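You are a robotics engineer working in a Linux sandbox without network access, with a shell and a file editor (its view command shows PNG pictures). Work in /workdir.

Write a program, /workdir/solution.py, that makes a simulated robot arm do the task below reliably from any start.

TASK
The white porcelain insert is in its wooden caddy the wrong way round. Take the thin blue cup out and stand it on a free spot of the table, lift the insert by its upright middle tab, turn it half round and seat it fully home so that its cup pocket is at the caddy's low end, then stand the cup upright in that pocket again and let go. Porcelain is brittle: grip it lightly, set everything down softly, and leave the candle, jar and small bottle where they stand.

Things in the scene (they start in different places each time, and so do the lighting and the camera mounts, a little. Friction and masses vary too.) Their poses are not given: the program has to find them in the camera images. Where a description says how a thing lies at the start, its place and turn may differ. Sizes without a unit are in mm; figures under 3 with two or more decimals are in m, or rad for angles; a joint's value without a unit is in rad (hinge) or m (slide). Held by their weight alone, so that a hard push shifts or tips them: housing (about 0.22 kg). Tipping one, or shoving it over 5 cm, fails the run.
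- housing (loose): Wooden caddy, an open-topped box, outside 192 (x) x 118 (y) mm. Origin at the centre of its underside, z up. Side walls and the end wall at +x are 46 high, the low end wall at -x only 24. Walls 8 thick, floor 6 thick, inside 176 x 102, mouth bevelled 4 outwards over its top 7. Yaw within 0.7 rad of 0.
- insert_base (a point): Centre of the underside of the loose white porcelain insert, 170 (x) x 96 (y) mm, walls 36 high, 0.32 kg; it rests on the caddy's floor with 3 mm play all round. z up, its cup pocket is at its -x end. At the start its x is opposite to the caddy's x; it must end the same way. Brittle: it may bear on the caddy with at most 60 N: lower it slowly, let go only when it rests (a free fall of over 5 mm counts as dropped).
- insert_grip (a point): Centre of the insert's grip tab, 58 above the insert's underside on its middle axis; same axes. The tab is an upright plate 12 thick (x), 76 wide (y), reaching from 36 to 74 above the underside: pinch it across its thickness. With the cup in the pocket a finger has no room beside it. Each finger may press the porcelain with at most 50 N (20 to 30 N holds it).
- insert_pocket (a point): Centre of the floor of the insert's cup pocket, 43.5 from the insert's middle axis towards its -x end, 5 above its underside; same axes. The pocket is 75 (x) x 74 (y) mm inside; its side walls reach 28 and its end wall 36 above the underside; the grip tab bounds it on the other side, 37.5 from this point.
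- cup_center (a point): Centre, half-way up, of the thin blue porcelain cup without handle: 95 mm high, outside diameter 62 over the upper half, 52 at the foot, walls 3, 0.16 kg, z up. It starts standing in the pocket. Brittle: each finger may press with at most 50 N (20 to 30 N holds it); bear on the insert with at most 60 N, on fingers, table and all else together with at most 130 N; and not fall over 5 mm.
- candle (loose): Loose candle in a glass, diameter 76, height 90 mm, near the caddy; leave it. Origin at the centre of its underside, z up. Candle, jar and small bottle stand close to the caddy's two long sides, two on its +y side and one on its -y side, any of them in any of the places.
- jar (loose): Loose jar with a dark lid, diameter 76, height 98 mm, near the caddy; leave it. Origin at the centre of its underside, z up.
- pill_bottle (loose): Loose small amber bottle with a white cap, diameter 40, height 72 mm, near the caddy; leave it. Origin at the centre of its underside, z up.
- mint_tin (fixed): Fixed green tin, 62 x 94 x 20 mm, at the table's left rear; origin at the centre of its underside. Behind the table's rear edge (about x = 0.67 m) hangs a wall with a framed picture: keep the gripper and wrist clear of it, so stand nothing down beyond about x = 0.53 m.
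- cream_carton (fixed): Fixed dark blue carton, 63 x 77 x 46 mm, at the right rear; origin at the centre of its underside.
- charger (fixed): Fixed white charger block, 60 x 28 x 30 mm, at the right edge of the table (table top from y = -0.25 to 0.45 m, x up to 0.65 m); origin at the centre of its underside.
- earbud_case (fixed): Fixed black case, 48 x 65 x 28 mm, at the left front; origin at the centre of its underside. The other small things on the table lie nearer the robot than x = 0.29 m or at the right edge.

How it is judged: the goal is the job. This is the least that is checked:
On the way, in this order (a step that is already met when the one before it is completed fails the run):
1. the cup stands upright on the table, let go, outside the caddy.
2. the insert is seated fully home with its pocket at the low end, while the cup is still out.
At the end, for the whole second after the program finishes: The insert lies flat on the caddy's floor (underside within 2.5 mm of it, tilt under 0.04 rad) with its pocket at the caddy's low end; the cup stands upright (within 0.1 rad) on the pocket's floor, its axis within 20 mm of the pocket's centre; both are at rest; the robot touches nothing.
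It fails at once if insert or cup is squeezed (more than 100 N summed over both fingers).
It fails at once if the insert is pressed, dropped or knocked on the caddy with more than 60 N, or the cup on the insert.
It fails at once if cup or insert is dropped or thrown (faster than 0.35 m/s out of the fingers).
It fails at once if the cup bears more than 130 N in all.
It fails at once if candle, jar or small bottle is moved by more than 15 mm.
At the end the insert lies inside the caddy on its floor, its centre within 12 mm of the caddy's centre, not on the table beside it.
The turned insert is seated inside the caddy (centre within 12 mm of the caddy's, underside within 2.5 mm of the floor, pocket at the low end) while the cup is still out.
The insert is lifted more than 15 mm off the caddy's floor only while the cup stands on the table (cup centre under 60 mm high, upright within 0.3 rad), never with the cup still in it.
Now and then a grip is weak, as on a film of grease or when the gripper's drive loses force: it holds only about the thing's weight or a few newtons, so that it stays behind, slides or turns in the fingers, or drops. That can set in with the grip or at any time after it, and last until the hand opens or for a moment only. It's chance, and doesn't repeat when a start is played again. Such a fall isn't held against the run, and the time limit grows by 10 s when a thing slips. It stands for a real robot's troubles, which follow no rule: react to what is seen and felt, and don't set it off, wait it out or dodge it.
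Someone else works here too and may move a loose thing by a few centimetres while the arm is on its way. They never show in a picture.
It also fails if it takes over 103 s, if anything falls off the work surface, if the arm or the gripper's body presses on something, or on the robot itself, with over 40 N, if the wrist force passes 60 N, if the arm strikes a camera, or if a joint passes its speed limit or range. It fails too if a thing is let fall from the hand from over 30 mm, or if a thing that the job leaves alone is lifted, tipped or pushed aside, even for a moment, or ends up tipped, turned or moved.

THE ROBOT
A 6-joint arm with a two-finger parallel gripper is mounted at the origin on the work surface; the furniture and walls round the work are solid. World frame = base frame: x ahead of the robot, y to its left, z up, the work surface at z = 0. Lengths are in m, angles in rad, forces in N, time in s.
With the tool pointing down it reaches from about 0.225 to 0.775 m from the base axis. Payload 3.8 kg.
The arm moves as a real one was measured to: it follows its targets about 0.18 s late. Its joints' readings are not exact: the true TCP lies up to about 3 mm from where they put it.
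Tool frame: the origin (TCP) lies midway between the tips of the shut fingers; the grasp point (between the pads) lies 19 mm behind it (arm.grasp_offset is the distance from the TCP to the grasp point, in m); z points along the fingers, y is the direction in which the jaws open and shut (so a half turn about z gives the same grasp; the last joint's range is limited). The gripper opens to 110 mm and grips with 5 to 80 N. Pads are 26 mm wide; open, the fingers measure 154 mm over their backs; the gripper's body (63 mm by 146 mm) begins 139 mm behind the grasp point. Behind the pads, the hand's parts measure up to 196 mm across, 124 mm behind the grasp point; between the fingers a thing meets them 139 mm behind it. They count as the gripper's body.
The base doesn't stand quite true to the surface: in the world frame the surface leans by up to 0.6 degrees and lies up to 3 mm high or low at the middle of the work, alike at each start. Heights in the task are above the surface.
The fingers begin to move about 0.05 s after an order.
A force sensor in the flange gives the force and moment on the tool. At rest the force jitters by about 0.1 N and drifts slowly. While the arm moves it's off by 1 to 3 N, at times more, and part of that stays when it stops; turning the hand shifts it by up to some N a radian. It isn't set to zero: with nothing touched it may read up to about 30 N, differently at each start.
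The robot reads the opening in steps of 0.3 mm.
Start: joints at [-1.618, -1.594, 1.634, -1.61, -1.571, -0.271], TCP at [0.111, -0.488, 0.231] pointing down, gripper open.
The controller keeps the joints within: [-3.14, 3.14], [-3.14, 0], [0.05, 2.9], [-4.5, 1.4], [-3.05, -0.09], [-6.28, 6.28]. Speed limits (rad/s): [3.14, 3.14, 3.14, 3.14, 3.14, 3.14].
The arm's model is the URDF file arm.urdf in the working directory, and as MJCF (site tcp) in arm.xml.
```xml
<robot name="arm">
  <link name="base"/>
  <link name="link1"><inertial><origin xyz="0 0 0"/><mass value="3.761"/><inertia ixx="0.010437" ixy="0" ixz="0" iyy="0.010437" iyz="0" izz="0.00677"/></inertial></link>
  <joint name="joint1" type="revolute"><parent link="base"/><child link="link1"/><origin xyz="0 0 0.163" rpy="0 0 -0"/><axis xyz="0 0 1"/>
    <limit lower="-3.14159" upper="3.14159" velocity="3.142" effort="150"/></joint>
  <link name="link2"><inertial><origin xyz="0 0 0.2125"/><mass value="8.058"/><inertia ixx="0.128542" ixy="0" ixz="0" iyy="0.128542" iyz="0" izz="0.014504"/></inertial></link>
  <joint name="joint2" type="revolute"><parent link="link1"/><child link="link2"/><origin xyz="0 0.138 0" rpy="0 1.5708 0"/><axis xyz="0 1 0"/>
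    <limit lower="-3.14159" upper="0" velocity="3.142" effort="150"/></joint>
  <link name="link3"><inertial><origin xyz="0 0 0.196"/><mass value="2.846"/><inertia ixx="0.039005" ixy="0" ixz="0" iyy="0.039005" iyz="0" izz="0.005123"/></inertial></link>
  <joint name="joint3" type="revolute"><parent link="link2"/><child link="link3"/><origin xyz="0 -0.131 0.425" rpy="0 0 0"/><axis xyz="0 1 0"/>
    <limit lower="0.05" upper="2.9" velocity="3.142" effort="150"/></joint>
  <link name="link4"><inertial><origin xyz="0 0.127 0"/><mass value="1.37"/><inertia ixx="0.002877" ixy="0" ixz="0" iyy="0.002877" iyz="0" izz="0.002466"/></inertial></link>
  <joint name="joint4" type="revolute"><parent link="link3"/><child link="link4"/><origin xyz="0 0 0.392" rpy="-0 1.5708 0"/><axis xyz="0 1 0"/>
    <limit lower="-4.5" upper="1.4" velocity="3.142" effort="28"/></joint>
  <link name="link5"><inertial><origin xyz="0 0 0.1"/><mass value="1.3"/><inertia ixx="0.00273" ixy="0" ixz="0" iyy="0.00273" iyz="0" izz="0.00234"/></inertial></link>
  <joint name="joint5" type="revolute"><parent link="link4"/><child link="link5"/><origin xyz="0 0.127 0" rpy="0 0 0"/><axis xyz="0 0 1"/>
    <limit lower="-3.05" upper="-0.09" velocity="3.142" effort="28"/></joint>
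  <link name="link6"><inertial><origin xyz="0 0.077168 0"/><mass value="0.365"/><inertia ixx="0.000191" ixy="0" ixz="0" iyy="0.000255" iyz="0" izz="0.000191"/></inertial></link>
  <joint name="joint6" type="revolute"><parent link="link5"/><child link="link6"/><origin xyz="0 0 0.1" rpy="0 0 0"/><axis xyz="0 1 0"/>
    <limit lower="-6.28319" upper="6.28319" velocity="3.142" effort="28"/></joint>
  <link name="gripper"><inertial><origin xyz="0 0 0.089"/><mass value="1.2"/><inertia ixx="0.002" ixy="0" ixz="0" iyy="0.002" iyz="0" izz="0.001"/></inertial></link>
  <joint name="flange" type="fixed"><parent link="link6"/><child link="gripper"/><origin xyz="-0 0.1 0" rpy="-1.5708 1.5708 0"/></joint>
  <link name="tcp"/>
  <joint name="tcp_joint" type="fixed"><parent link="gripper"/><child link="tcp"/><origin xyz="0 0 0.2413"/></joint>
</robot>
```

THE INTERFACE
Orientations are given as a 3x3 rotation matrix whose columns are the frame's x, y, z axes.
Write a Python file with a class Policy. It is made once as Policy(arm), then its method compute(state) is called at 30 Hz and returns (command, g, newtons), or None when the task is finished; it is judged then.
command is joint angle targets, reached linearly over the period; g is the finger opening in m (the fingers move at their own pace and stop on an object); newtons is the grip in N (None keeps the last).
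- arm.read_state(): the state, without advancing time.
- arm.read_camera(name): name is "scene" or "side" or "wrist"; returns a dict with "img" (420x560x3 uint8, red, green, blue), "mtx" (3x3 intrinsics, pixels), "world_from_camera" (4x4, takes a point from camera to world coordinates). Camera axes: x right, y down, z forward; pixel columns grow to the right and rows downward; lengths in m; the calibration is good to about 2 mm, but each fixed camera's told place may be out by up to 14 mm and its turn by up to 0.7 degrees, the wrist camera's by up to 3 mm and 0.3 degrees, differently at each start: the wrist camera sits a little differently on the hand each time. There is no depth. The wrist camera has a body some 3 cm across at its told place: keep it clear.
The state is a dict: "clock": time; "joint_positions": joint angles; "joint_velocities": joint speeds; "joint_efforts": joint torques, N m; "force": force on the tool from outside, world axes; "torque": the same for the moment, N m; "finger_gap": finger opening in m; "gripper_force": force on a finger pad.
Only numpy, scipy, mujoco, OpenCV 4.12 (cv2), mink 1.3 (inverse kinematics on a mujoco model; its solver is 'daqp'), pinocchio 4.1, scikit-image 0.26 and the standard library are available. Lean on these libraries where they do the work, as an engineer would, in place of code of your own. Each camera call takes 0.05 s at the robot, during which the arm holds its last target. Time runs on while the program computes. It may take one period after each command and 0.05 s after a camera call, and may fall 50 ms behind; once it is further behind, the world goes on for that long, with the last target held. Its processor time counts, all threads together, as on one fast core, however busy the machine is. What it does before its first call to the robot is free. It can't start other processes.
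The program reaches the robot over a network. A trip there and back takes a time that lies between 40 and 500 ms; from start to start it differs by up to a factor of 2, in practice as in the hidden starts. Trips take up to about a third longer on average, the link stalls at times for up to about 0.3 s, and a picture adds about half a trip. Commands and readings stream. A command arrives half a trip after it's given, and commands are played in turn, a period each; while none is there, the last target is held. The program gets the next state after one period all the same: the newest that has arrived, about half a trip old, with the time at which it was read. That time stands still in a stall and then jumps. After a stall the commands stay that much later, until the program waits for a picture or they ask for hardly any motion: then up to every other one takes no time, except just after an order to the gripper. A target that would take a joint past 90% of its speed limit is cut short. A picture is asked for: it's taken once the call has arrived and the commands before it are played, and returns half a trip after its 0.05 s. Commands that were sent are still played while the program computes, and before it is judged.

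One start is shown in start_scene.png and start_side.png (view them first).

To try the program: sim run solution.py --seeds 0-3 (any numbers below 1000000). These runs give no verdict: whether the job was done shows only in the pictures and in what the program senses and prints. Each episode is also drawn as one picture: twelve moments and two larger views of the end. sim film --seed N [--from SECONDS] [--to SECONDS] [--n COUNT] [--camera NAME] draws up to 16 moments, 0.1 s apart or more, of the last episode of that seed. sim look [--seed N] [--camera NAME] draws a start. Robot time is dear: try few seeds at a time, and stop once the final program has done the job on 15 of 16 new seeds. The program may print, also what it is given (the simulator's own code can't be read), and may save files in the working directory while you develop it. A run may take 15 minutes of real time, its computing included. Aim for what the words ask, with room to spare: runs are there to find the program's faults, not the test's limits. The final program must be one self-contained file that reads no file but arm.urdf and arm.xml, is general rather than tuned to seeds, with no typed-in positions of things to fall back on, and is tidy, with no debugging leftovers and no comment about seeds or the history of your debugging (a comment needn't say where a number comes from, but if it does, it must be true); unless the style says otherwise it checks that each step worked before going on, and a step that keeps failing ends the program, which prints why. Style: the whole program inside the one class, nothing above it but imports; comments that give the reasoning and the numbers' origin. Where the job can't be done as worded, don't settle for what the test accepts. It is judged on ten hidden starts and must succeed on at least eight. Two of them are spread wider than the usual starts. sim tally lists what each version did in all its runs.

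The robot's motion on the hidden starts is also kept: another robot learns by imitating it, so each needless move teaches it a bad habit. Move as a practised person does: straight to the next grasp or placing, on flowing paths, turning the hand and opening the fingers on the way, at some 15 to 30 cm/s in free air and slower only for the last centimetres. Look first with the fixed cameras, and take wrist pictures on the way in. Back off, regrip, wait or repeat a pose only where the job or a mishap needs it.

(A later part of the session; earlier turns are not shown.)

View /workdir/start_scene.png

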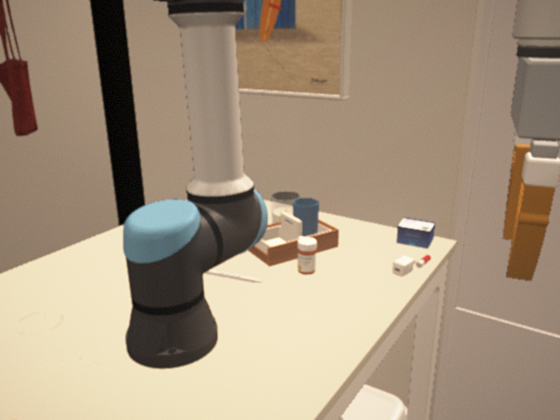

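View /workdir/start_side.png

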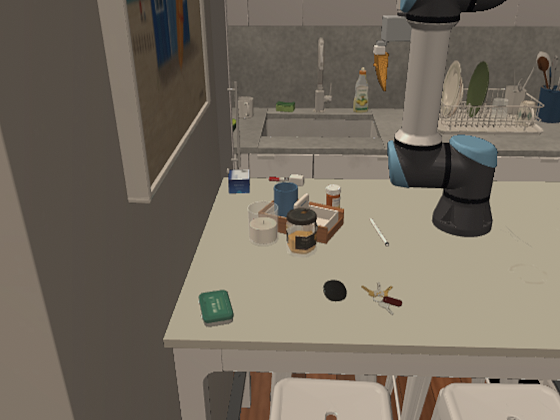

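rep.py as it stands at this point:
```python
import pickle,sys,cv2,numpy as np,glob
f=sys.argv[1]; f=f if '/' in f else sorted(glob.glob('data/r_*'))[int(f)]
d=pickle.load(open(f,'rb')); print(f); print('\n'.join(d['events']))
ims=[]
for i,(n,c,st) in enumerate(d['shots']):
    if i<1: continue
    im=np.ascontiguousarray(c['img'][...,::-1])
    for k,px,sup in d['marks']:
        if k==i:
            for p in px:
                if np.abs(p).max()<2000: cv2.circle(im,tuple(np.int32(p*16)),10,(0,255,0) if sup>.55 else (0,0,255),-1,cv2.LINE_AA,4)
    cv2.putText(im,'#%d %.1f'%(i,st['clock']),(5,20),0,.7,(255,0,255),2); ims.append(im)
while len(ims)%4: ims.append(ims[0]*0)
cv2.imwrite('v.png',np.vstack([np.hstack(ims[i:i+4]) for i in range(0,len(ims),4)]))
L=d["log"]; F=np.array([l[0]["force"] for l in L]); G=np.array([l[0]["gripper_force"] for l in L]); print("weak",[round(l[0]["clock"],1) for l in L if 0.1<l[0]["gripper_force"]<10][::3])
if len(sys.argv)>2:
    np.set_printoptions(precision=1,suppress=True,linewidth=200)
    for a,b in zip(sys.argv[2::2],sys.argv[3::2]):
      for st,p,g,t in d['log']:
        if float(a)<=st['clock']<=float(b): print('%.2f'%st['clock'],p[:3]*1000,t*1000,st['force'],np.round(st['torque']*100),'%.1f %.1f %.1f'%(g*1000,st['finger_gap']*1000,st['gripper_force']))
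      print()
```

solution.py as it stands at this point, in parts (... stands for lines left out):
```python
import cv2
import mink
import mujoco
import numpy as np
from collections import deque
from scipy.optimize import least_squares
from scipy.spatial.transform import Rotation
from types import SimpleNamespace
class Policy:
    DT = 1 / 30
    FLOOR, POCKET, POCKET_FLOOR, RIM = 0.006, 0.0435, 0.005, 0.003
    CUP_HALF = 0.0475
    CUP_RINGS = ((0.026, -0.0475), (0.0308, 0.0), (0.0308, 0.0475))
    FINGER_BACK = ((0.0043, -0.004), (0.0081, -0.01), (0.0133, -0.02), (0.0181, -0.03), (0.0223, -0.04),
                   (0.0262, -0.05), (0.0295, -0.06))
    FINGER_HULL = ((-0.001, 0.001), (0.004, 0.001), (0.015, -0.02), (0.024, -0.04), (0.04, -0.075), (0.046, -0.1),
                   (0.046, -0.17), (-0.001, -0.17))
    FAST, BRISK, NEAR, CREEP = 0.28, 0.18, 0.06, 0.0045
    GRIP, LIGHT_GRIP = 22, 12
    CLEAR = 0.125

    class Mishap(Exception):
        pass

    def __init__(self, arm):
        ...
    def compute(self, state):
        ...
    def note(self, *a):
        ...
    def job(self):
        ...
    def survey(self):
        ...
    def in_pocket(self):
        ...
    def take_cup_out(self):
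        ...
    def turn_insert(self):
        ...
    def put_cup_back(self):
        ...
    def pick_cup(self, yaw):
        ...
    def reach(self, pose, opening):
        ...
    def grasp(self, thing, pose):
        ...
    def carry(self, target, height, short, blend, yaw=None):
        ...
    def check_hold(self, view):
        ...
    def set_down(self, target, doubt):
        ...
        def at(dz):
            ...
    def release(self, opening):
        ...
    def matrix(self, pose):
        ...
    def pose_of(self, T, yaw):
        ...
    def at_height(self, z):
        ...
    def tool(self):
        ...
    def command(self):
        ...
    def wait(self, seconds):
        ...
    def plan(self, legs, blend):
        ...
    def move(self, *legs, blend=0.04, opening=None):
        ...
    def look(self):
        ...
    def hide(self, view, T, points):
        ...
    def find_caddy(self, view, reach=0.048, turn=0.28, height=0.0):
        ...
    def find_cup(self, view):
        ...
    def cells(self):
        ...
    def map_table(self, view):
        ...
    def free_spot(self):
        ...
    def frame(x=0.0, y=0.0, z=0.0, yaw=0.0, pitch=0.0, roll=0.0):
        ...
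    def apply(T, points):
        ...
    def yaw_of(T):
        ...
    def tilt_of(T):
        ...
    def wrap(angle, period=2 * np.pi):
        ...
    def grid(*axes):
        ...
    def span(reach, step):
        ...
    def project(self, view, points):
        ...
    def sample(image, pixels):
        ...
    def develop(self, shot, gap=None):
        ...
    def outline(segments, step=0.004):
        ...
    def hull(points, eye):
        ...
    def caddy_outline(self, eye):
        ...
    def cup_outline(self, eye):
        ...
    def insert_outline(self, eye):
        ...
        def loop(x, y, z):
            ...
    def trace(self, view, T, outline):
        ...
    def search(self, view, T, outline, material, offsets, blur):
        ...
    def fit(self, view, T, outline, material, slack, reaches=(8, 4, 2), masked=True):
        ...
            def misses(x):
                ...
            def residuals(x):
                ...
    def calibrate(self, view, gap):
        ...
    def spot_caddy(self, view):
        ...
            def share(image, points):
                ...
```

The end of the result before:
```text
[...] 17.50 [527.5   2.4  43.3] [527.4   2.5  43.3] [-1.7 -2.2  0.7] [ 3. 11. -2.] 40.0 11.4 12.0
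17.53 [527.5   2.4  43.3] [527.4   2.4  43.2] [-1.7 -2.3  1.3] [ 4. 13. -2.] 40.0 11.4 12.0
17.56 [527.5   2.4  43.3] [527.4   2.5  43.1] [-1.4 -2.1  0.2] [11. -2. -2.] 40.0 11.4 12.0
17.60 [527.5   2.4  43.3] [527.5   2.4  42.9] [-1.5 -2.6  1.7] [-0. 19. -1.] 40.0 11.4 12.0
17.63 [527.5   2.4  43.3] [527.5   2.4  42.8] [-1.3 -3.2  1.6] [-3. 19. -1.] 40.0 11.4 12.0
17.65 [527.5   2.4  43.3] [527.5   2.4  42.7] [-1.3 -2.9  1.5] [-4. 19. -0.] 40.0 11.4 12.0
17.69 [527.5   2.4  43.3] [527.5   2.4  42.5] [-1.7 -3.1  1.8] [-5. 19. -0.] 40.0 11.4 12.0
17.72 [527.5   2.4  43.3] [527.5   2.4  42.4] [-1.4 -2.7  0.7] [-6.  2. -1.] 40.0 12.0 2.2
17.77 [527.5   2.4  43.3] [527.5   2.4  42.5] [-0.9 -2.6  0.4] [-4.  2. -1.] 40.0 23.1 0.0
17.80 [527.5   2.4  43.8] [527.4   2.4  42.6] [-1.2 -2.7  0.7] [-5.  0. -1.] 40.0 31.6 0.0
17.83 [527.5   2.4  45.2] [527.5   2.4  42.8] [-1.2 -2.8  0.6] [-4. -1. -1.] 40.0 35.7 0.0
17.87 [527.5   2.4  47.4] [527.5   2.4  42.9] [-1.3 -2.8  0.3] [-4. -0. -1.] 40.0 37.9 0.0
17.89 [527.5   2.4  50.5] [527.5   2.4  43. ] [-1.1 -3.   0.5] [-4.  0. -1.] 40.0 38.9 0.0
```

```bash
cd /workdir; python rep.py -2 16.5 17.05| tail -n +34;  python rep.py -1 17.2 17.8 9.4 9.9| tail -n +34; python rep.py -3 9.3 9.8 24.55 25| tail -n +34
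```

```text
16.50 [484.   87.6  43.3] [483.7  87.6  46.2] [-2.8  1.8 -9. ] [ -8. -11.   0.] 0.0 11.4 12.0
16.53 [484.   87.6  43.1] [483.7  87.6  45.6] [-3.3  2.  -8.8] [ -9. -11.   1.] 0.0 11.4 12.0
16.55 [484.   87.6  43. ] [483.7  87.6  45.3] [-2.9  1.9 -8.8] [ -9. -11.   1.] 0.0 11.4 12.0
16.61 [484.   87.6  42.8] [483.7  87.6  44.6] [-3.6  2.9 -8.6] [-3. -9.  1.] 0.0 11.4 12.0
16.63 [484.   87.6  42.7] [483.7  87.6  44.4] [-3.8  2.6 -7.9] [ -8. -12.   1.] 0.0 11.4 12.0
16.68 [484.   87.6  42.5] [483.8  87.6  44.2] [-3.6  2.1 -7.9] [ -8. -16.   2.] 0.0 11.4 12.0
16.71 [484.   87.6  42.4] [483.8  87.6  43.9] [-3.7  2.1 -7.8] [-15.  -4.   2.] 0.0 11.4 12.0
16.73 [484.   87.6  43.8] [483.8  87.6  43.8] [-4.8  2.  -3.3] [-6. 35.  1.] 40.0 11.4 12.0
16.77 [484.   87.6  43.8] [483.9  87.6  43.8] [-4.8  2.2 -2.3] [-4. 38.  2.] 40.0 11.4 12.0
16.79 [484.   87.6  43.8] [483.9  87.6  43.7] [-4.8  2.1 -2.4] [-1. 37.  2.] 40.0 11.4 12.0
16.79 [484.   87.6  43.8] [483.9  87.6  43.7] [-4.8  2.1 -2.4] [-1. 37.  2.] 40.0 11.4 12.0
16.79 [484.   87.6  43.8] [483.9  87.6  43.7] [-4.8  2.1 -2.4] [-1. 37.  2.] 40.0 11.4 12.0
16.79 [484.   87.6  43.8] [483.9  87.6  43.7] [-4.8  2.1 -2.4] [-1. 37.  2.] 40.0 11.4 12.0
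16.79 [484.   87.6  43.8] [483.9  87.6  43.7] [-4.8  2.1 -2.4] [-1. 37.  2.] 40.0 11.4 12.0
16.97 [484.   87.6  43.8] [484.   87.7  43. ] [-4.5  2.4 -2.3] [15. 31.  1.] 40.0 11.4 12.0
16.99 [484.   87.6  43.8] [484.   87.7  42.9] [-4.6  2.6 -2.1] [14. 31.  1.] 40.0 11.4 12.0
17.03 [484.   87.6  43.8] [484.   87.7  42.7] [-4.5  2.5 -3. ] [14. 30.  2.] 40.0 11.4 12.0

17.21 [500.8 123.5  43.2] [500.5 123.4  45.6] [-10.3   6.   -5. ] [  4.   4. -12.] 0.0 11.4 12.0
17.23 [500.8 123.5  43.1] [500.5 123.5  45.2] [-9.9  5.4 -4.7] [  4.   4. -13.] 0.0 11.4 12.0
17.27 [500.8 123.5  42.9] [500.5 123.5  44.7] [-10.3   5.5  -4.4] [  3.   4. -13.] 0.0 11.4 12.0
17.31 [500.8 123.5  42.8] [500.5 123.5  44.4] [-9.8  5.6 -4.6] [  4.   4. -13.] 0.0 11.4 12.0
17.33 [500.8 123.5  42.6] [500.6 123.5  44.2] [-10.4   5.5  -4.4] [  4.   6. -13.] 0.0 11.4 12.0
17.38 [500.8 123.5  42.5] [500.6 123.5  43.9] [-10.3   5.5  -3.4] [  3.  13. -13.] 0.0 11.4 12.0
17.40 [500.8 123.5  42.3] [500.6 123.5  43.8] [-10.3   5.6  -2.1] [  4.  16. -14.] 0.0 11.4 12.0
17.43 [500.8 123.5  42.2] [500.7 123.5  43.7] [-10.6   5.9  -1.2] [  5.  20. -14.] 0.0 11.4 12.0
17.47 [500.8 123.5  43.5] [500.7 123.5  43.5] [-10.6   6.   -0.6] [  6.  22. -13.] 40.0 11.4 12.0
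17.50 [500.8 123.5  43.5] [500.8 123.5  43.5] [-10.6   6.1  -0.1] [  7.  26. -14.] 40.0 11.4 12.0
17.53 [500.8 123.5  43.5] [500.8 123.5  43.4] [-11.2   5.9   2.3] [  3.  47. -14.] 40.0 11.4 12.0
17.57 [500.8 123.5  43.5] [500.9 123.5  43.3] [-11.9   5.8   4.6] [ -2.  61. -13.] 40.0 11.4 12.0
17.60 [500.8 123.5  43.5] [501.  123.5  43.3] [-12.1   5.6   6.3] [ -4.  73. -14.] 40.0 11.4 12.0
17.63 [500.8 123.5  43.5] [501.1 123.5  43.2] [-12.6   5.8   7.7] [ -5.  87. -14.] 40.0 11.4 12.0
17.67 [500.8 123.5  43.5] [501.1 123.4  43.2] [-9.7  5.5 -0.8] [  6.  -6. -13.] 40.0 13.0 0.0
17.70 [500.8 123.5  43.5] [500.9 123.5  43. ] [-9.9  5.8 -1.9] [  6.   7. -13.] 40.0 20.5 0.0
17.74 [500.8 123.5  44. ] [500.8 123.5  43. ] [-10.    5.9  -1.6] [  4.   5. -13.] 40.0 31.6 0.0
17.77 [500.8 123.5  45.4] [500.8 123.4  43.1] [-10.    5.6  -1.4] [  4.   4. -12.] 40.0 35.7 0.0

9.42 [450.  -75.   53.9] [449.9 -74.9  55.3] [-9.  -2.9 -3.1] [-1.  3. -4.] 0.0 59.4 12.0
9.44 [450.  -75.   53.7] [449.9 -74.9  55.2] [-9.2 -3.  -3.1] [-2.  3. -5.] 0.0 59.4 12.0
9.48 [450.  -75.   53.6] [449.9 -74.9  55. ] [-9.2 -2.5 -1.2] [ 9. 13. -5.] 0.0 59.4 12.0
9.51 [450.  -75.   53.4] [450.  -75.   54.9] [-9.6 -2.5  0.4] [16. 21. -5.] 0.0 59.4 12.0
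9.55 [450.  -75.   54.8] [450.1 -75.   54.8] [-9.6 -1.9  2.4] [22. 34. -5.] 84.0 59.4 12.0
9.57 [450.  -75.   54.8] [450.1 -75.   54.8] [-9.8 -2.3  3.3] [25. 38. -5.] 84.0 59.4 12.0
9.62 [450.  -75.   54.8] [450.2 -75.   54.7] [-10.4  -1.4   5.6] [34. 52. -6.] 84.0 59.4 12.0
9.64 [450.  -75.   54.8] [450.2 -75.   54.6] [-10.4  -1.7   6.4] [39. 58. -6.] 84.0 59.4 11.9
9.68 [450.  -75.   54.8] [450.3 -75.   54.6] [-10.6  -1.1   7.9] [44. 67. -6.] 84.0 59.4 11.9
9.72 [450.  -75.   54.8] [450.4 -75.1  54.5] [-10.9  -1.2   9.7] [50. 76. -6.] 84.0 59.4 11.9
9.75 [450.  -75.   54.8] [450.3 -75.1  54.4] [-9.1 -3.  -1.3] [-1.  5. -5.] 84.0 64.1 0.0
9.78 [450.  -75.   55.3] [450.1 -75.   54.3] [-9.4 -2.9 -1.2] [ 0.  7. -5.] 84.0 71.1 0.0
9.81 [450.  -75.   56.7] [450.  -75.   54.3] [-9.1 -3.2 -1.2] [-1.  5. -5.] 84.0 77.4 0.0
9.85 [450.  -75.   58.9] [450.  -75.   54.4] [-9.4 -3.1 -1.1] [-2.  3. -4.] 84.0 81.2 0.0
9.88 [450.  -75.   62.1] [450.  -75.   54.5] [-9.1 -2.9 -1.1] [-2.  4. -5.] 84.0 82.5 0.0

9.33 [ 420.3 -150.    64.5] [ 420.2 -149.9   66.3] [ 1.4 -3.5 -1.1] [-5. -4. -3.] 0.0 59.1 12.0
9.36 [ 420.3 -150.    64.4] [ 420.1 -149.9   66.1] [ 1.4 -3.4 -1. ] [-6. -5. -2.] 0.0 59.1 12.0
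9.40 [ 420.3 -150.    64.2] [ 420.2 -149.9   65.9] [ 1.4 -3.5 -1.1] [-6. -5. -2.] 0.0 59.1 12.0
9.43 [ 420.3 -150.    64.1] [ 420.2 -150.    65.7] [ 1.3 -3.1 -1.1] [-5. -5. -2.] 0.0 59.1 12.0
9.47 [ 420.3 -150.    63.9] [ 420.2 -149.9   65.5] [ 1.  -2.6  2.2] [17.  6. -3.] 0.0 59.1 12.0
9.49 [ 420.3 -150.    65.5] [ 420.3 -150.    65.5] [ 1.  -2.7  3.3] [18. 14. -3.] 84.0 59.1 12.0
9.53 [ 420.3 -150.    65.5] [ 420.3 -150.1   65.4] [ 0.5 -2.2  5.9] [25. 25. -3.] 84.0 59.1 12.0
9.57 [ 420.3 -150.    65.5] [ 420.4 -150.1   65.4] [ 0.5 -2.2  7.6] [32. 35. -3.] 84.0 59.1 12.0
9.59 [ 420.3 -150.    65.5] [ 420.5 -150.1   65.3] [-0.1 -2.1  8.8] [38. 42. -4.] 84.0 59.1 12.0
9.62 [ 420.3 -150.    65.5] [ 420.5 -150.2   65.3] [ 0.1 -1.3 10.3] [44. 50. -3.] 84.0 59.1 12.0
9.67 [ 420.3 -150.    65.5] [ 420.6 -150.2   65.2] [-0.4 -1.3 12.6] [54. 63. -4.] 84.0 59.1 12.0
9.70 [ 420.3 -150.    65.5] [ 420.7 -150.3   65.1] [-1.2 -1.3 14.1] [59. 71. -3.] 84.0 59.1 12.0
9.72 [ 420.3 -150.    65.5] [ 420.7 -150.3   65.1] [ 2.6 -3.4  1.5] [ -7. -26.  -2.] 84.0 60.7 0.0
9.77 [ 420.3 -150.    66. ] [ 420.4 -150.1   64.8] [ 1.7 -3.2  0.6] [-3. -0. -3.] 84.0 70.8 0.0
9.79 [ 420.3 -150.    67.3] [ 420.2 -150.    64.8] [ 1.5 -3.1  0.3] [-4. -2. -2.] 84.0 76.2 0.0

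24.58 [484.4  -2.5  61.8] [484.3  -2.5  63.4] [ 1.9 -3.1 -1.1] [-5. -5. -3.] 0.0 60.0 12.0
24.62 [484.4  -2.5  61.6] [484.2  -2.5  63.2] [ 2.1 -3.  -0.5] [-4. -5. -3.] 0.0 60.0 12.0
24.63 [484.4  -2.5  61.5] [484.3  -2.5  63.1] [ 1.9 -3.2 -0.3] [-4. -7. -2.] 0.0 60.0 12.0
24.68 [484.4  -2.5  61.3] [484.4  -2.5  63. ] [ 1.8 -2.8  2.3] [ 6. 14. -3.] 0.0 60.0 12.0
24.72 [484.4  -2.5  63. ] [484.4  -2.5  63. ] [ 1.3 -2.6  4.5] [ 8. 28. -2.] 80.0 60.0 12.0
24.75 [484.4  -2.5  63. ] [484.5  -2.5  62.9] [ 0.6 -2.7  6.2] [10. 37. -3.] 80.0 60.0 12.0
24.78 [484.4  -2.5  63. ] [484.6  -2.5  62.8] [ 0.1 -2.6  7.6] [12. 47. -3.] 80.0 60.0 11.9
24.82 [484.4  -2.5  63. ] [484.7  -2.5  62.8] [ 0.  -2.5  9.1] [13. 54. -3.] 80.0 60.0 11.9
24.85 [484.4  -2.5  63. ] [484.7  -2.6  62.7] [-0.2 -2.5 10.5] [17. 63. -2.] 80.0 60.0 11.9
24.88 [484.4  -2.5  63. ] [484.8  -2.6  62.7] [-0.3 -2.1 11.4] [19. 69. -2.] 80.0 60.0 11.9
24.92 [484.4  -2.5  63. ] [484.9  -2.6  62.6] [-0.6 -2.4 13.1] [21. 76. -2.] 80.0 60.0 11.9
24.95 [484.4  -2.5  63. ] [484.9  -2.6  62.6] [ 2.4 -2.9  1.1] [ -1. -12.  -2.] 80.0 62.9 0.0
24.98 [484.4  -2.5  63.4] [484.5  -2.5  62.3] [ 1.6 -2.6 -0.5] [-2.  1. -2.] 80.0 70.8 0.0
```

```bash
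cd /workdir; mkdir -p old; mv data/r_* old/; sed -i 's/LIGHT_GRIP = 22, 12/LIGHT_GRIP = 22, 15/' solution.py; python mkdev.py; sim run dev.py --seeds 4-9 | grep -v drawn; for i in 0 1 2 3 4 5; do python rep.py $i | grep -v -E "release|lower|closed|mount"; done
```

```text
seed 4: ran (26.69 s, 0.33 s of it while the program computed)
  peaks (forces smoothed over 0.04 s; joint_speed as a share of its limit): {'wrist_N': 15.9, 'joint_speed': 0.69}
  printed:
    data/r_179921481981.pkl
seed 5: ran (30.08 s, 0.31 s of it while the program computed)
  peaks (forces smoothed over 0.04 s; joint_speed as a share of its limit): {'wrist_N': 13.24, 'joint_speed': 0.69}
  printed:
    21.4 s, put_cup_back: it slipped out of the fingers
    data/r_179921483835.pkl
seed 6: ran (25.4 s, 0.32 s of it while the program computed)
  peaks (forces smoothed over 0.04 s; joint_speed as a share of its limit): {'wrist_N': 7.83, 'joint_speed': 0.69}
  printed:
    data/r_179921482235.pkl
seed 7: ran (27.1 s, 0.33 s of it while the program computed)
  peaks (forces smoothed over 0.04 s; joint_speed as a share of its limit): {'wrist_N': 14.19, 'joint_speed': 0.69}
  printed:
    data/r_179921482144.pkl
seed 8: ran (28.85 s, 0.33 s of it while the program computed)
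  peaks (forces smoothed over 0.04 s; joint_speed as a share of its limit): {'wrist_N': 15.01, 'joint_speed': 0.69}
  printed:
    data/r_179921485493.pkl
seed 9: ran (27.32 s, 0.35 s of it while the program computed)
  peaks (forces smoothed over 0.04 s; joint_speed as a share of its limit): {'wrist_N': 11.96, 'joint_speed': 0.69}
  printed:
    data/r_179921484990.pkl
6 run
data/r_179921481981.pkl
0.00 #1 side [480.   20.    0.  -34.4   0.    0. ] 0.912
3.25 #2 caddy [473.9   4.6   0.5 -33.3   0.    0. ] 0.979
4.55 #3 cup [508.8 -18.7  59.    0.    0.    0. ] 0.851
5.88 #4 ref [-0.4 -0.3  1.3  0.1  0.4 -0.4] 0.845
5.88 #4 spot [345. -60.] 0.060
7.92 #5 slip [-0.1  0.   0.1 -0.   0.1 -0. ] 0.845
9.29 #5 touch 0.930 5.646
11.26 #6 caddy [474.1   4.8   0.5 -33.3   0.    0. ] 0.982
11.26 #6 insert [474.2   4.7   6.5 146.4   0.    0. ] 1.000
12.65 #7 ref [-0.  -0.2 -0.1 -0.   0.1  0. ] 1.000
15.57 #8 slip [ 0.   0.2 -0.6  0.   0.   0.5] 1.000
15.57 #8 caddy [474.4   4.4   0.5 -33.3   0.    0. ] 0.961
17.03 #8 touch 0.245 3.824
19.12 #9 cup [345.2 -60.   49.    0.    0.    0. ] 0.955
20.48 #10 ref [-0.6 -0.3  1.8  0.1  0.3 -0.4] 0.843
22.35 #11 slip [ 0.   0.   0.2 -0.  -0.1  0. ] 0.800
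22.35 #11 caddy [474.8   4.9   0.5 -33.2   0.    0. ] 1.000
24.05 #11 touch -0.222 3.510
25.27 #12 caddy [474.7   5.    0.5 -33.2   0.    0. ] 1.000
25.27 #12 cup [438.8  28.7  59.1   0.    0.    0. ] 0.886
25.27 #12 final [-43.1   0.2  58.5  33.2   0.    0. ]
weak [9.5]
data/r_179921482144.pkl
0.00 #1 side [500.  130.    0.  -22.9   0.    0. ] 0.879
3.62 #2 caddy [501.8 124.7  -0.9 -21.6   0.    0. ] 0.982
4.78 #3 cup [541.3 111.1  57.6   0.    0.    0. ] 0.851
6.09 #4 ref [-0.9 -0.4  1.8  0.1  0.5 -0.4] 0.831
6.09 #4 spot [375.  15.] 0.075
8.21 #5 slip [-0.3 -0.   0.4 -0.   0.2 -0. ] 0.845
9.53 #5 touch 1.207 5.697
11.68 #6 caddy [501.7 125.4  -0.9 -21.7   0.    0. ] 0.983
11.68 #6 insert [501.7 126.3   5.1 158.7   0.    0. ] 1.000
13.11 #7 ref [-0.1 -0.   0.1  0.   0.   0.1] 1.000
16.09 #8 slip [ 0.   0.2 -0.8  0.   0.   0.5] 1.000
16.09 #8 caddy [501.7 124.5  -0.9 -21.7   0.    0. ] 0.913
17.50 #8 touch 0.178 3.792
19.50 #9 cup [375.1  14.8  47.8   0.    0.    0. ] 0.973
20.88 #10 ref [-0.5 -0.3  1.8  0.1  0.1 -0.3] 0.831
22.80 #11 slip [-0.1  0.   0.2 -0.   0.1 -0. ] 0.817
22.80 #11 caddy [502.5 125.1  -0.9 -21.6   0.    0. ] 1.000
24.48 #11 touch -0.133 3.679
25.68 #12 caddy [502.4 125.2  -0.9 -21.6   0.    0. ] 1.000
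25.68 #12 cup [462.4 141.1  57.6   0.    0.    0. ] 0.886
25.68 #12 final [-43.1   0.1  58.6  21.6   0.    0. ]
weak [9.7]
data/r_179921482235.pkl
0.00 #1 side [450.   30.    0.  -11.5   0.    0. ] 0.897
3.27 #2 caddy [451.2  27.5   0.4  -9.7   0.    0. ] 0.930
4.42 #3 cup [495.9  24.8  58.9   0.    0.    0. ] 0.851
5.70 #4 ref [-0.3  0.   0.9  0.   0.3 -0.2] 0.812
5.70 #4 spot [ 485. -115.] 0.067
7.57 #5 slip [-0.1  0.  -0.  -0.   0.1 -0. ] 0.841
8.49 #5 touch 3.489 3.889
10.45 #6 caddy [451.4  28.1   0.4  -9.7   0.    0. ] 0.983
10.45 #6 insert [452.5  28.4   6.4 170.    0.    0. ] 1.000
11.78 #7 ref [ 0.  -0.2 -0.3 -0.   0.   0.1] 1.000
14.78 #8 slip [ 0.   0.4 -0.8  0.   0.   0.7] 1.000
14.78 #8 caddy [451.5  27.4   0.4  -9.8   0.    0. ] 0.971
16.14 #8 touch 0.299 4.064
18.12 #9 cup [ 484.6 -114.1   51.4    0.     0.     0. ] 0.965
19.43 #10 ref [ 0.5  0.  -1.7  0.1 -0.1 -0.2] 0.789
21.52 #11 slip [-0.1 -0.   0.3  0.   0.1 -0. ] 0.771
21.52 #11 caddy [452.   27.9   0.4  -9.7   0.    0. ] 1.000
22.88 #11 touch 1.401 3.631
23.98 #12 caddy [451.9  28.    0.4  -9.7   0.    0. ] 1.000
23.98 #12 cup [409.7  35.7  60.6   0.    0.    0. ] 0.886
23.98 #12 final [-43.    0.4  60.2   9.7   0.    0. ]
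weak [8.7]
data/r_179921483835.pkl
0.00 #1 side [440.   80.    0.  -22.9   0.    0. ] 1.010
3.32 #2 caddy [433.5  70.3  -0.2 -16.8   0.    0. ] 0.932
4.50 #3 cup [477.   52.2  58.3   0.    0.    0. ] 0.886
5.82 #4 ref [-0.6 -0.4  1.5 -0.   0.5 -0.5] 0.833
5.82 #4 spot [ 455. -140.] 0.081
7.96 #5 slip [-0.2 -0.   0.   0.   0.2 -0. ] 0.861
9.29 #5 touch 1.008 4.401
11.43 #6 caddy [433.8  70.9  -0.2 -16.8   0.    0. ] 0.982
11.43 #6 insert [432.9  71.1   5.8 162.6   0.    0. ] 1.000
12.80 #7 ref [-0.  -0.2  0.2  0.   0.1  0.1] 1.000
15.82 #8 slip [-0.  -0.  -0.7  0.   0.   0.2] 1.000
15.82 #8 caddy [433.8  70.3  -0.2 -16.9   0.    0. ] 0.971
17.22 #8 touch 0.255 3.826
19.38 #9 cup [ 455.3 -140.3   48.3    0.     0.     0. ] 0.912
20.72 #10 ref [-0.6 -0.2  1.5  0.   0.1 -0.4] 0.792
21.38 #10 it slipped out of the fingers 
22.52 #11 cup [ 454.4 -137.7   48.3    0.     0.     0. ] 0.947
23.86 #12 ref [-0.6 -0.4  1.6  0.   0.2 -0.5] 0.871
26.11 #13 slip [-0.1 -0.   0.2  0.  -0.  -0. ] 0.871
26.11 #13 caddy [434.3  70.8  -0.2 -16.8   0.    0. ] 1.000
27.48 #13 touch 1.531 3.954
28.67 #14 caddy [434.2  70.9  -0.2 -16.8   0.    0. ] 1.000
28.67 #14 cup [392.3  83.9  60.1   0.    0.    0. ] 0.912
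28.67 #14 final [-43.9   0.3  60.3  16.8   0.    0. ]
weak [9.5]
data/r_179921484990.pkl
0.00 #1 side [530.   80.    0.   22.9   0.    0. ] 0.887
3.42 #2 caddy [532.8  34.5   0.6  22.5   0.    0. ] 0.908
4.62 #3 cup [576.7  55.5  59.1   0.    0.    0. ] 0.835
5.92 #4 ref [ 0.2 -0.2  0.1  0.   0.3 -0.3] 0.729
5.92 #4 spot [ 455. -150.] 0.080
8.23 #5 slip [-0.4  0.   0.4  0.   0.3 -0. ] 0.786
9.47 #5 touch 1.460 3.622
11.70 #6 caddy [533.   34.7   0.6  22.8   0.    0. ] 0.983
11.70 #6 insert [ 533.1   35.9    6.6 -156.8    0.     0. ] 0.976
13.08 #7 ref [ 0.2 -0.2 -0.6 -0.2 -0.   0.1] 1.000
15.99 #8 slip [ 0.   0.1 -0.7  0.   0.   0.4] 1.000
15.99 #8 caddy [532.8  34.5   0.6  22.6   0.    0. ] 0.971
17.38 #8 touch 0.343 3.931
19.59 #9 cup [ 455.1 -150.7   49.5    0.     0.     0. ] 0.864
21.03 #10 ref [ 0.3  0.1  0.2  0.   0.4 -0.1] 0.768
23.06 #11 slip [-0.1 -0.   0.3 -0.  -0.1  0. ] 0.768
23.06 #11 caddy [532.6  34.5   0.6  22.6   0.    0. ] 1.000
24.69 #11 touch 0.078 4.977
25.91 #12 caddy [532.8  34.7   0.6  22.6   0.    0. ] 1.000
25.91 #12 cup [493.1  17.8  59.5   0.    0.    0. ] 0.746
25.91 #12 final [-43.2  -0.3  58.9 -22.6   0.    0. ]
weak [9.7]
data/r_179921485493.pkl
0.00 #1 side [510.  100.    0.   22.9   0.    0. ] 0.804
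3.73 #2 caddy [514.6 127.2  -0.6  23.4   0.    0. ] 0.940
5.06 #3 cup [559.2 147.   57.9   0.    0.    0. ] 0.826
6.41 #4 ref [-0.4  0.   1.   0.1  0.2 -0.2] 0.775
6.41 #4 spot [435. -55.] 0.080
8.73 #5 slip [-0.1  0.   0.2 -0.   0.1 -0. ] 0.803
10.01 #5 touch 1.504 4.116
12.48 #6 caddy [514.7 127.2  -0.6  23.6   0.    0. ] 0.983
12.48 #6 insert [ 515.4  127.5    5.4 -156.6    0.     0. ] 1.000
13.90 #7 ref [ 0.4 -0.   0.2 -0.2  0.   0.1] 1.000
16.90 #8 slip [-0.  -0.2 -0.9 -0.   0.  -0.1] 0.983
16.90 #8 caddy [515.2 126.9  -0.6  23.4   0.    0. ] 0.971
18.43 #8 touch 0.197 3.671
20.76 #9 cup [434.9 -55.6  48.4   0.    0.    0. ] 0.910
22.15 #10 ref [-0.3 -0.4  1.5  0.1  0.6 -0.4] 0.831
24.20 #11 slip [-0.1  0.   0.1  0.   0.1 -0. ] 0.803
24.20 #11 caddy [514.8 127.3  -0.6  23.5   0.    0. ] 1.000
25.83 #11 touch 0.199 4.226
27.43 #12 caddy [514.9 127.4  -0.6  23.5   0.    0. ] 1.000
27.43 #12 cup [475.7 110.2  58.3   0.    0.    0. ] 0.754
27.43 #12 final [-42.8  -0.2  58.9 -23.5   0.    0. ]
weak [26.1, 26.1]
```

```bash
cd /workdir; python rep.py 2 7.55 8.3 | tail -n 24; python rep.py 3 26.1 26.9 20.7 21.5| tail -n 50; python rep.py 5 25.6 26.4| tail -n 24
```

```text
weak [8.7]
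7.59 [ 485.  -115.    95.3] [ 484.9 -114.8  100.9] [-0.2 -4.4 -1. ] [-15.   0.  10.] 0.0 59.7 22.0
7.62 [ 485. -115.   93.] [ 484.9 -114.9   99.8] [ 0.9 -3.8 -1.1] [-16.  -1.  10.] 0.0 59.7 22.0
7.67 [ 485.  -115.    89.9] [ 484.9 -114.9   98.7] [ 0.9 -3.7 -1.1] [-16.  -0.  11.] 0.0 60.0 14.4
7.70 [ 485.  -115.    85.8] [ 484.9 -114.9   98.2] [ 0.6 -3.5 -0.4] [-15.   0.   9.] 0.0 60.0 15.0
7.72 [ 485.  -115.    81.2] [ 484.9 -114.9   97.9] [ 0.6 -3.6 -0.5] [-15.  -0.  10.] 0.0 60.0 15.0
7.77 [ 485.  -115.    77.1] [ 484.9 -114.9   97.4] [ 0.8 -3.9  0.2] [-14.  -0.  11.] 0.0 60.0 15.0
7.79 [ 485.  -115.    73.1] [ 485.  -114.9   97. ] [ 0.7 -4.1  0.1] [-16.   0.  10.] 0.0 60.0 15.0
7.83 [ 485.  -115.    69.4] [ 485.  -115.    96.2] [ 0.6 -4.   0.2] [-15.  -1.   9.] 0.0 60.0 15.0
7.86 [ 485.  -115.    66.5] [ 485.  -115.    94.9] [ 0.6 -3.6  0.1] [-15.   1.   9.] 0.0 60.0 15.0
7.89 [ 485.  -115.    64.2] [ 485.1 -115.1   93.1] [-0.3 -3.6  1.5] [-11.   2.   8.] 0.0 59.4 15.0
7.92 [ 485.  -115.    62.4] [ 485.2 -115.1   90.7] [ 1.4 -4.5 -0.2] [-25.  -6.  16.] 0.0 58.8 14.9
7.97 [ 485. -115.   61.] [ 485.2 -115.    86.9] [ 0.5 -4.4  0.1] [-15.   3.  10.] 0.0 58.8 15.0
8.00 [ 485.  -115.    59.7] [ 485.2 -115.1   83.6] [ 0.9 -4.4 -0.7] [-17.  -1.  11.] 0.0 58.8 15.0
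8.03 [ 485.  -115.    58.4] [ 485.1 -115.    81. ] [ 0.2 -4.1 -0.8] [-15.  -1.  10.] 0.0 58.8 15.0
8.07 [ 485. -115.   57.] [ 485.1 -115.    76.7] [ 0.2 -4.6 -1.6] [-16.   1.   9.] 0.0 58.8 15.0
8.10 [ 485.  -115.    55.9] [ 485.  -115.    73.5] [-0.  -4.7 -1.2] [-16.   1.   9.] 0.0 58.8 15.0
8.12 [ 485.  -115.    55.4] [ 485.  -115.    71.3] [ 0.2 -4.3 -1. ] [-16.   1.  11.] 0.0 58.8 15.0
8.17 [ 485. -115.   55.] [ 484.9 -114.9   68.1] [ 0.7 -3.7 -0.9] [-15.   0.  11.] 0.0 58.8 15.0
8.20 [ 485.  -115.    54.8] [ 484.9 -114.9   65.8] [ 0.4 -4.3 -1. ] [-16.   0.   9.] 0.0 58.8 15.0
8.23 [ 485.  -115.    54.6] [ 484.9 -114.9   63.9] [ 0.9 -4.1 -1.2] [-15.  -0.  10.] 0.0 58.8 15.0
8.26 [ 485.  -115.    54.4] [ 484.9 -114.9   62.6] [ 1.1 -3.9 -1.7] [-15.  -0.  10.] 0.0 58.8 15.0
8.29 [ 485.  -115.    54.3] [ 484.9 -114.9   61. ] [ 0.2 -4.1 -1.3] [-15.  -1.  10.] 0.0 58.8 15.0

28.67 #14 final [-43.9   0.3  60.3  16.8   0.    0. ]
weak [9.5]
26.13 [392.2  83.2 141. ] [392.   82.8 146.2] [ 6.6 -9.3 -2.7] [-62. -43. -14.] 0.0 58.8 22.0
26.18 [392.3  83.2 138.7] [392.   82.9 144.8] [ 6.6 -9.7 -2.5] [-62. -44. -13.] 0.0 58.8 22.0
26.22 [392.4  83.4 135.6] [392.   83.  144.1] [ 6.7 -9.3 -2.4] [-63. -41. -13.] 0.0 58.8 22.0
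26.25 [392.5  83.5 131.5] [392.   83.  143.7] [ 6.2 -9.9 -2.4] [-64. -41. -14.] 0.0 59.1 14.5
26.28 [392.6  83.5 126.9] [392.   83.  143.4] [  6.4 -10.   -2.9] [-64. -42. -13.] 0.0 59.1 15.0
26.32 [392.6  83.5 122.8] [392.   83.1 143.2] [ 6.5 -9.8 -2.9] [-63. -41. -13.] 0.0 59.1 15.0
26.35 [392.6  83.5 118.8] [392.   83.1 142.9] [ 6.3 -9.6 -2.3] [-62. -42. -13.] 0.0 59.1 15.0
26.38 [392.6  83.5 114.8] [392.1  83.1 142.5] [ 6.4 -9.5 -1.9] [-62. -42. -13.] 0.0 59.1 15.0
26.42 [392.6  83.5 110.8] [392.2  83.1 141.5] [ 7.  -9.7 -2.3] [-63. -43. -13.] 0.0 59.1 15.0
26.44 [392.6  83.5 106.8] [392.2  83.2 140.5] [ 6.4 -9.8 -2.6] [-64. -39. -13.] 0.0 59.1 15.0
26.47 [392.6  83.5 102.8] [392.3  83.2 139.2] [ 6.5 -9.9 -2.1] [-64. -40. -15.] 0.0 58.8 15.0
26.52 [392.6  83.5  98.8] [392.5  83.3 135.9] [ 6.5 -9.3 -1.7] [-60. -41. -13.] 0.0 58.8 15.0
26.55 [392.6  83.5  94.8] [392.6  83.4 133. ] [ 7.2 -9.7 -2.1] [-62. -42. -13.] 0.0 58.8 15.0
26.58 [392.6  83.5  90.8] [392.6  83.4 129.9] [ 6.6 -9.1 -2.7] [-62. -41. -13.] 0.0 58.8 15.0
26.62 [392.6  83.5  86.8] [392.6  83.4 126.4] [ 6.4 -9.7 -2.8] [-62. -41. -13.] 0.0 58.8 15.0
26.65 [392.6  83.5  82.8] [392.7  83.5 122.8] [ 6.9 -9.6 -2.4] [-63. -43. -13.] 0.0 58.8 15.0
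26.67 [392.6  83.5  79.1] [392.7  83.5 121. ] [ 6.9 -9.1 -1.6] [-62. -42. -12.] 0.0 58.8 15.0
26.72 [392.6  83.5  76.2] [392.7  83.5 115.3] [  6.4 -10.4  -2.4] [-63. -41. -13.] 0.0 58.8 15.0
26.74 [392.6  83.5  73.9] [392.7  83.5 112.4] [  6.5 -10.2  -2.6] [-63. -41. -13.] 0.0 58.8 15.0
26.77 [392.6  83.5  72.1] [392.7  83.5 108.5] [ 5.9 -9.8 -2.4] [-62. -41. -12.] 0.0 58.8 15.0
26.81 [392.6  83.5  70.7] [392.7  83.5 104.6] [  5.7 -10.1  -2.6] [-62. -41. -13.] 0.0 58.8 15.0
26.84 [392.6  83.5  69.4] [392.7  83.5 100.7] [ 6.9 -9.7 -2.5] [-62. -42. -14.] 0.0 58.8 15.0
26.88 [392.6  83.5  68.1] [392.7  83.5  96.7] [ 6.6 -9.6 -1.9] [-62. -41. -13.] 0.0 58.8 15.0

20.75 [ 455.3 -140.3   54.1] [ 455.3 -140.3   52.5] [  4.3 -10.9   4.2] [-42.  22. -34.] 0.0 59.7 22.0
20.78 [ 455.3 -140.3   56.4] [ 455.3 -140.4   52.5] [  5.3 -12.1  -1.2] [-83. -27. -37.] 0.0 58.8 14.3
20.82 [ 455.3 -140.3   59.5] [ 455.2 -140.3   52.3] [  5.6 -11.7  -1. ] [-73. -30. -31.] 0.0 58.8 12.3
20.85 [ 455.3 -140.3   63.6] [ 455.2 -140.3   52.3] [  5.8 -11.9  -0.3] [-80. -31. -31.] 0.0 59.1 11.8
20.88 [ 455.3 -140.3   68.5] [ 455.3 -140.3   52.3] [  5.7 -12.3  -0.6] [-79. -31. -31.] 0.0 59.1 11.7
20.92 [ 455.3 -140.3   74.3] [ 455.3 -140.3   52.3] [  5.7 -11.5  -0.7] [-79. -32. -31.] 0.0 59.1 11.6
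20.94 [ 455.3 -140.3   81. ] [ 455.2 -140.3   52.4] [  5.8 -11.8  -1.5] [-83. -34. -31.] 0.0 59.1 11.6
20.98 [ 455.3 -140.3   88.6] [ 455.1 -140.2   52.7] [  5.9 -11.9  -2.2] [-85. -31. -30.] 0.0 59.1 11.6
21.02 [ 455.3 -140.3   97.1] [ 455.1 -140.2   53.3] [  5.3 -12.2  -2.2] [-82. -33. -31.] 0.0 59.1 11.6
21.04 [ 455.3 -140.3  106.3] [ 455.  -140.2   54.1] [  5.5 -12.2  -2.5] [-82. -35. -32.] 0.0 59.1 11.6
21.07 [ 455.3 -140.3  115.6] [ 455.  -140.2   55.7] [  5.7 -12.4  -3.4] [-83. -34. -33.] 0.0 59.1 11.6
21.11 [ 455.3 -140.3  125. ] [ 455.  -140.1   57.9] [  5.7 -11.5  -2.9] [-80. -32. -31.] 0.0 59.1 11.6
21.15 [ 455.3 -140.3  133.9] [ 455.  -140.2   61.9] [  5.9 -12.4  -2.8] [-80. -30. -32.] 0.0 59.1 11.6
21.18 [ 455.2 -140.1  142. ] [ 455.  -140.2   64.8] [  6.3 -11.9  -1.8] [-79. -32. -31.] 0.0 59.1 11.6
21.21 [ 455.  -139.3  149.6] [ 455.1 -140.2   69.4] [  6.1 -11.8  -3. ] [-78. -34. -32.] 0.0 59.1 11.6
21.24 [ 454.6 -137.7  157.1] [ 455.2 -140.2   74.9] [  6.8 -11.1  -2.6] [-76. -35. -31.] 0.0 59.1 11.6
21.28 [ 453.8 -135.1  164.2] [ 455.3 -140.3   82.8] [  6.3 -11.3  -2.9] [-75. -37. -31.] 0.0 58.8 11.6
21.32 [ 452.7 -131.3  170.7] [ 455.4 -140.4   90. ] [  8.1 -10.6  -2.6] [-78. -45. -31.] 0.0 58.1 11.7
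21.35 [ 451.3 -126.3  176.2] [ 455.6 -140.5   97.8] [  6.9 -10.1  -2. ] [-81. -39. -31.] 0.0 55.9 10.9
21.38 [ 451.3 -126.3  176.2] [ 455.7 -140.6  105.9] [  7.1 -11.1  -0.2] [-74. -32. -31.] 84.0 30.3 0.0
21.42 [ 451.3 -126.3  176.2] [ 455.9 -140.6  114.3] [  6.1 -11.5  -0.7] [-79. -37. -32.] 84.0 15.2 0.0
21.45 [ 451.3 -126.3  176.2] [ 455.9 -140.5  122.5] [  6.5 -12.5  -1.9] [-84. -37. -32.] 84.0 7.6 0.0
21.48 [ 451.3 -126.3  176.2] [ 455.9 -140.1  130.7] [  5.5 -12.3  -0.9] [-87. -38. -32.] 84.0 3.8 0.0

25.67 [474.9 110.   61.6] [474.8 110.   63.2] [-3.  10.4  2.7] [  1.   5. -17.] 0.0 59.1 15.0
25.70 [474.9 110.   61.4] [474.8 110.   63.1] [-2.7 10.4  2.8] [  1.   5. -16.] 0.0 59.1 15.0
25.73 [474.9 110.   61.3] [474.8 110.   62.9] [-3.2 10.1  2.9] [  1.   6. -17.] 0.0 59.1 15.0
25.77 [474.9 110.   61.1] [474.8 110.   62.7] [-2.7 10.2  2.2] [  1.   5. -16.] 0.0 59.1 15.0
25.80 [474.9 110.   61. ] [474.9 110.   62.6] [-2.9 11.1  5.5] [ 22.  16. -17.] 0.0 59.1 15.0
25.83 [474.9 110.   62.6] [475.  110.1  62.6] [-4.  10.7  7.6] [ 15.  37. -17.] 80.0 59.1 15.0
25.87 [474.9 110.   62.6] [475.  110.   62.5] [-4.4 10.7  9.5] [ 12.  51. -17.] 80.0 59.1 14.9
25.90 [474.9 110.   62.6] [475.1 110.   62.5] [-5.  10.7 11.2] [ 12.  65. -17.] 80.0 59.1 14.9
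25.93 [474.9 110.   62.6] [475.2 110.   62.4] [-5.6 10.4 13.2] [ 11.  79. -16.] 80.0 59.1 14.9
25.97 [474.9 110.   62.6] [475.3 110.   62.4] [-5.6 10.7 14.8] [ 11.  90. -17.] 80.0 59.1 14.9
26.00 [474.9 110.   62.6] [475.3 110.   62.3] [-5.9 10.6 16.2] [ 11. 102. -17.] 80.0 59.1 14.9
26.02 [474.9 110.   62.6] [475.4 110.   62.3] [-5.7 10.6 17.2] [ 11. 109. -16.] 80.0 59.1 14.9
26.06 [474.9 110.   62.6] [475.4 110.   62.3] [-2.5 10.   7. ] [ -1.  -5. -17.] 80.0 60.7 0.7
26.06 [474.9 110.   62.6] [475.4 110.   62.3] [-2.5 10.   7. ] [ -1.  -5. -17.] 80.0 60.7 0.7
26.06 [474.9 110.   62.6] [475.4 110.   62.3] [-2.5 10.   7. ] [ -1.  -5. -17.] 80.0 60.7 0.7
26.06 [474.9 110.   62.6] [475.4 110.   62.3] [-2.5 10.   7. ] [ -1.  -5. -17.] 80.0 60.7 0.7
26.06 [474.9 110.   62.6] [475.4 110.   62.3] [-2.5 10.   7. ] [ -1.  -5. -17.] 80.0 60.7 0.7
26.06 [474.9 110.   62.6] [475.4 110.   62.3] [-2.5 10.   7. ] [ -1.  -5. -17.] 80.0 60.7 0.7
26.27 [474.9 110.   63.1] [475.  110.   62.4] [-2.7 10.4  3.8] [  1.   4. -16.] 80.0 79.6 0.0
26.29 [474.9 110.   64.4] [475.  110.   62.4] [-3.  10.5  3.8] [  2.   5. -17.] 80.0 79.9 0.0
26.33 [474.9 110.   66.7] [475.  110.   62.5] [-3.  10.3  3.6] [  2.   5. -17.] 80.0 79.9 0.0
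26.37 [474.9 110.   69.8] [474.9 110.   62.5] [-2.6 10.6  3.5] [  1.   5. -15.] 80.0 79.9 0.0
26.40 [474.9 110.   73.8] [474.9 110.   62.5] [-2.9 10.3  3.8] [  2.   5. -17.] 80.0 79.9 0.0
```

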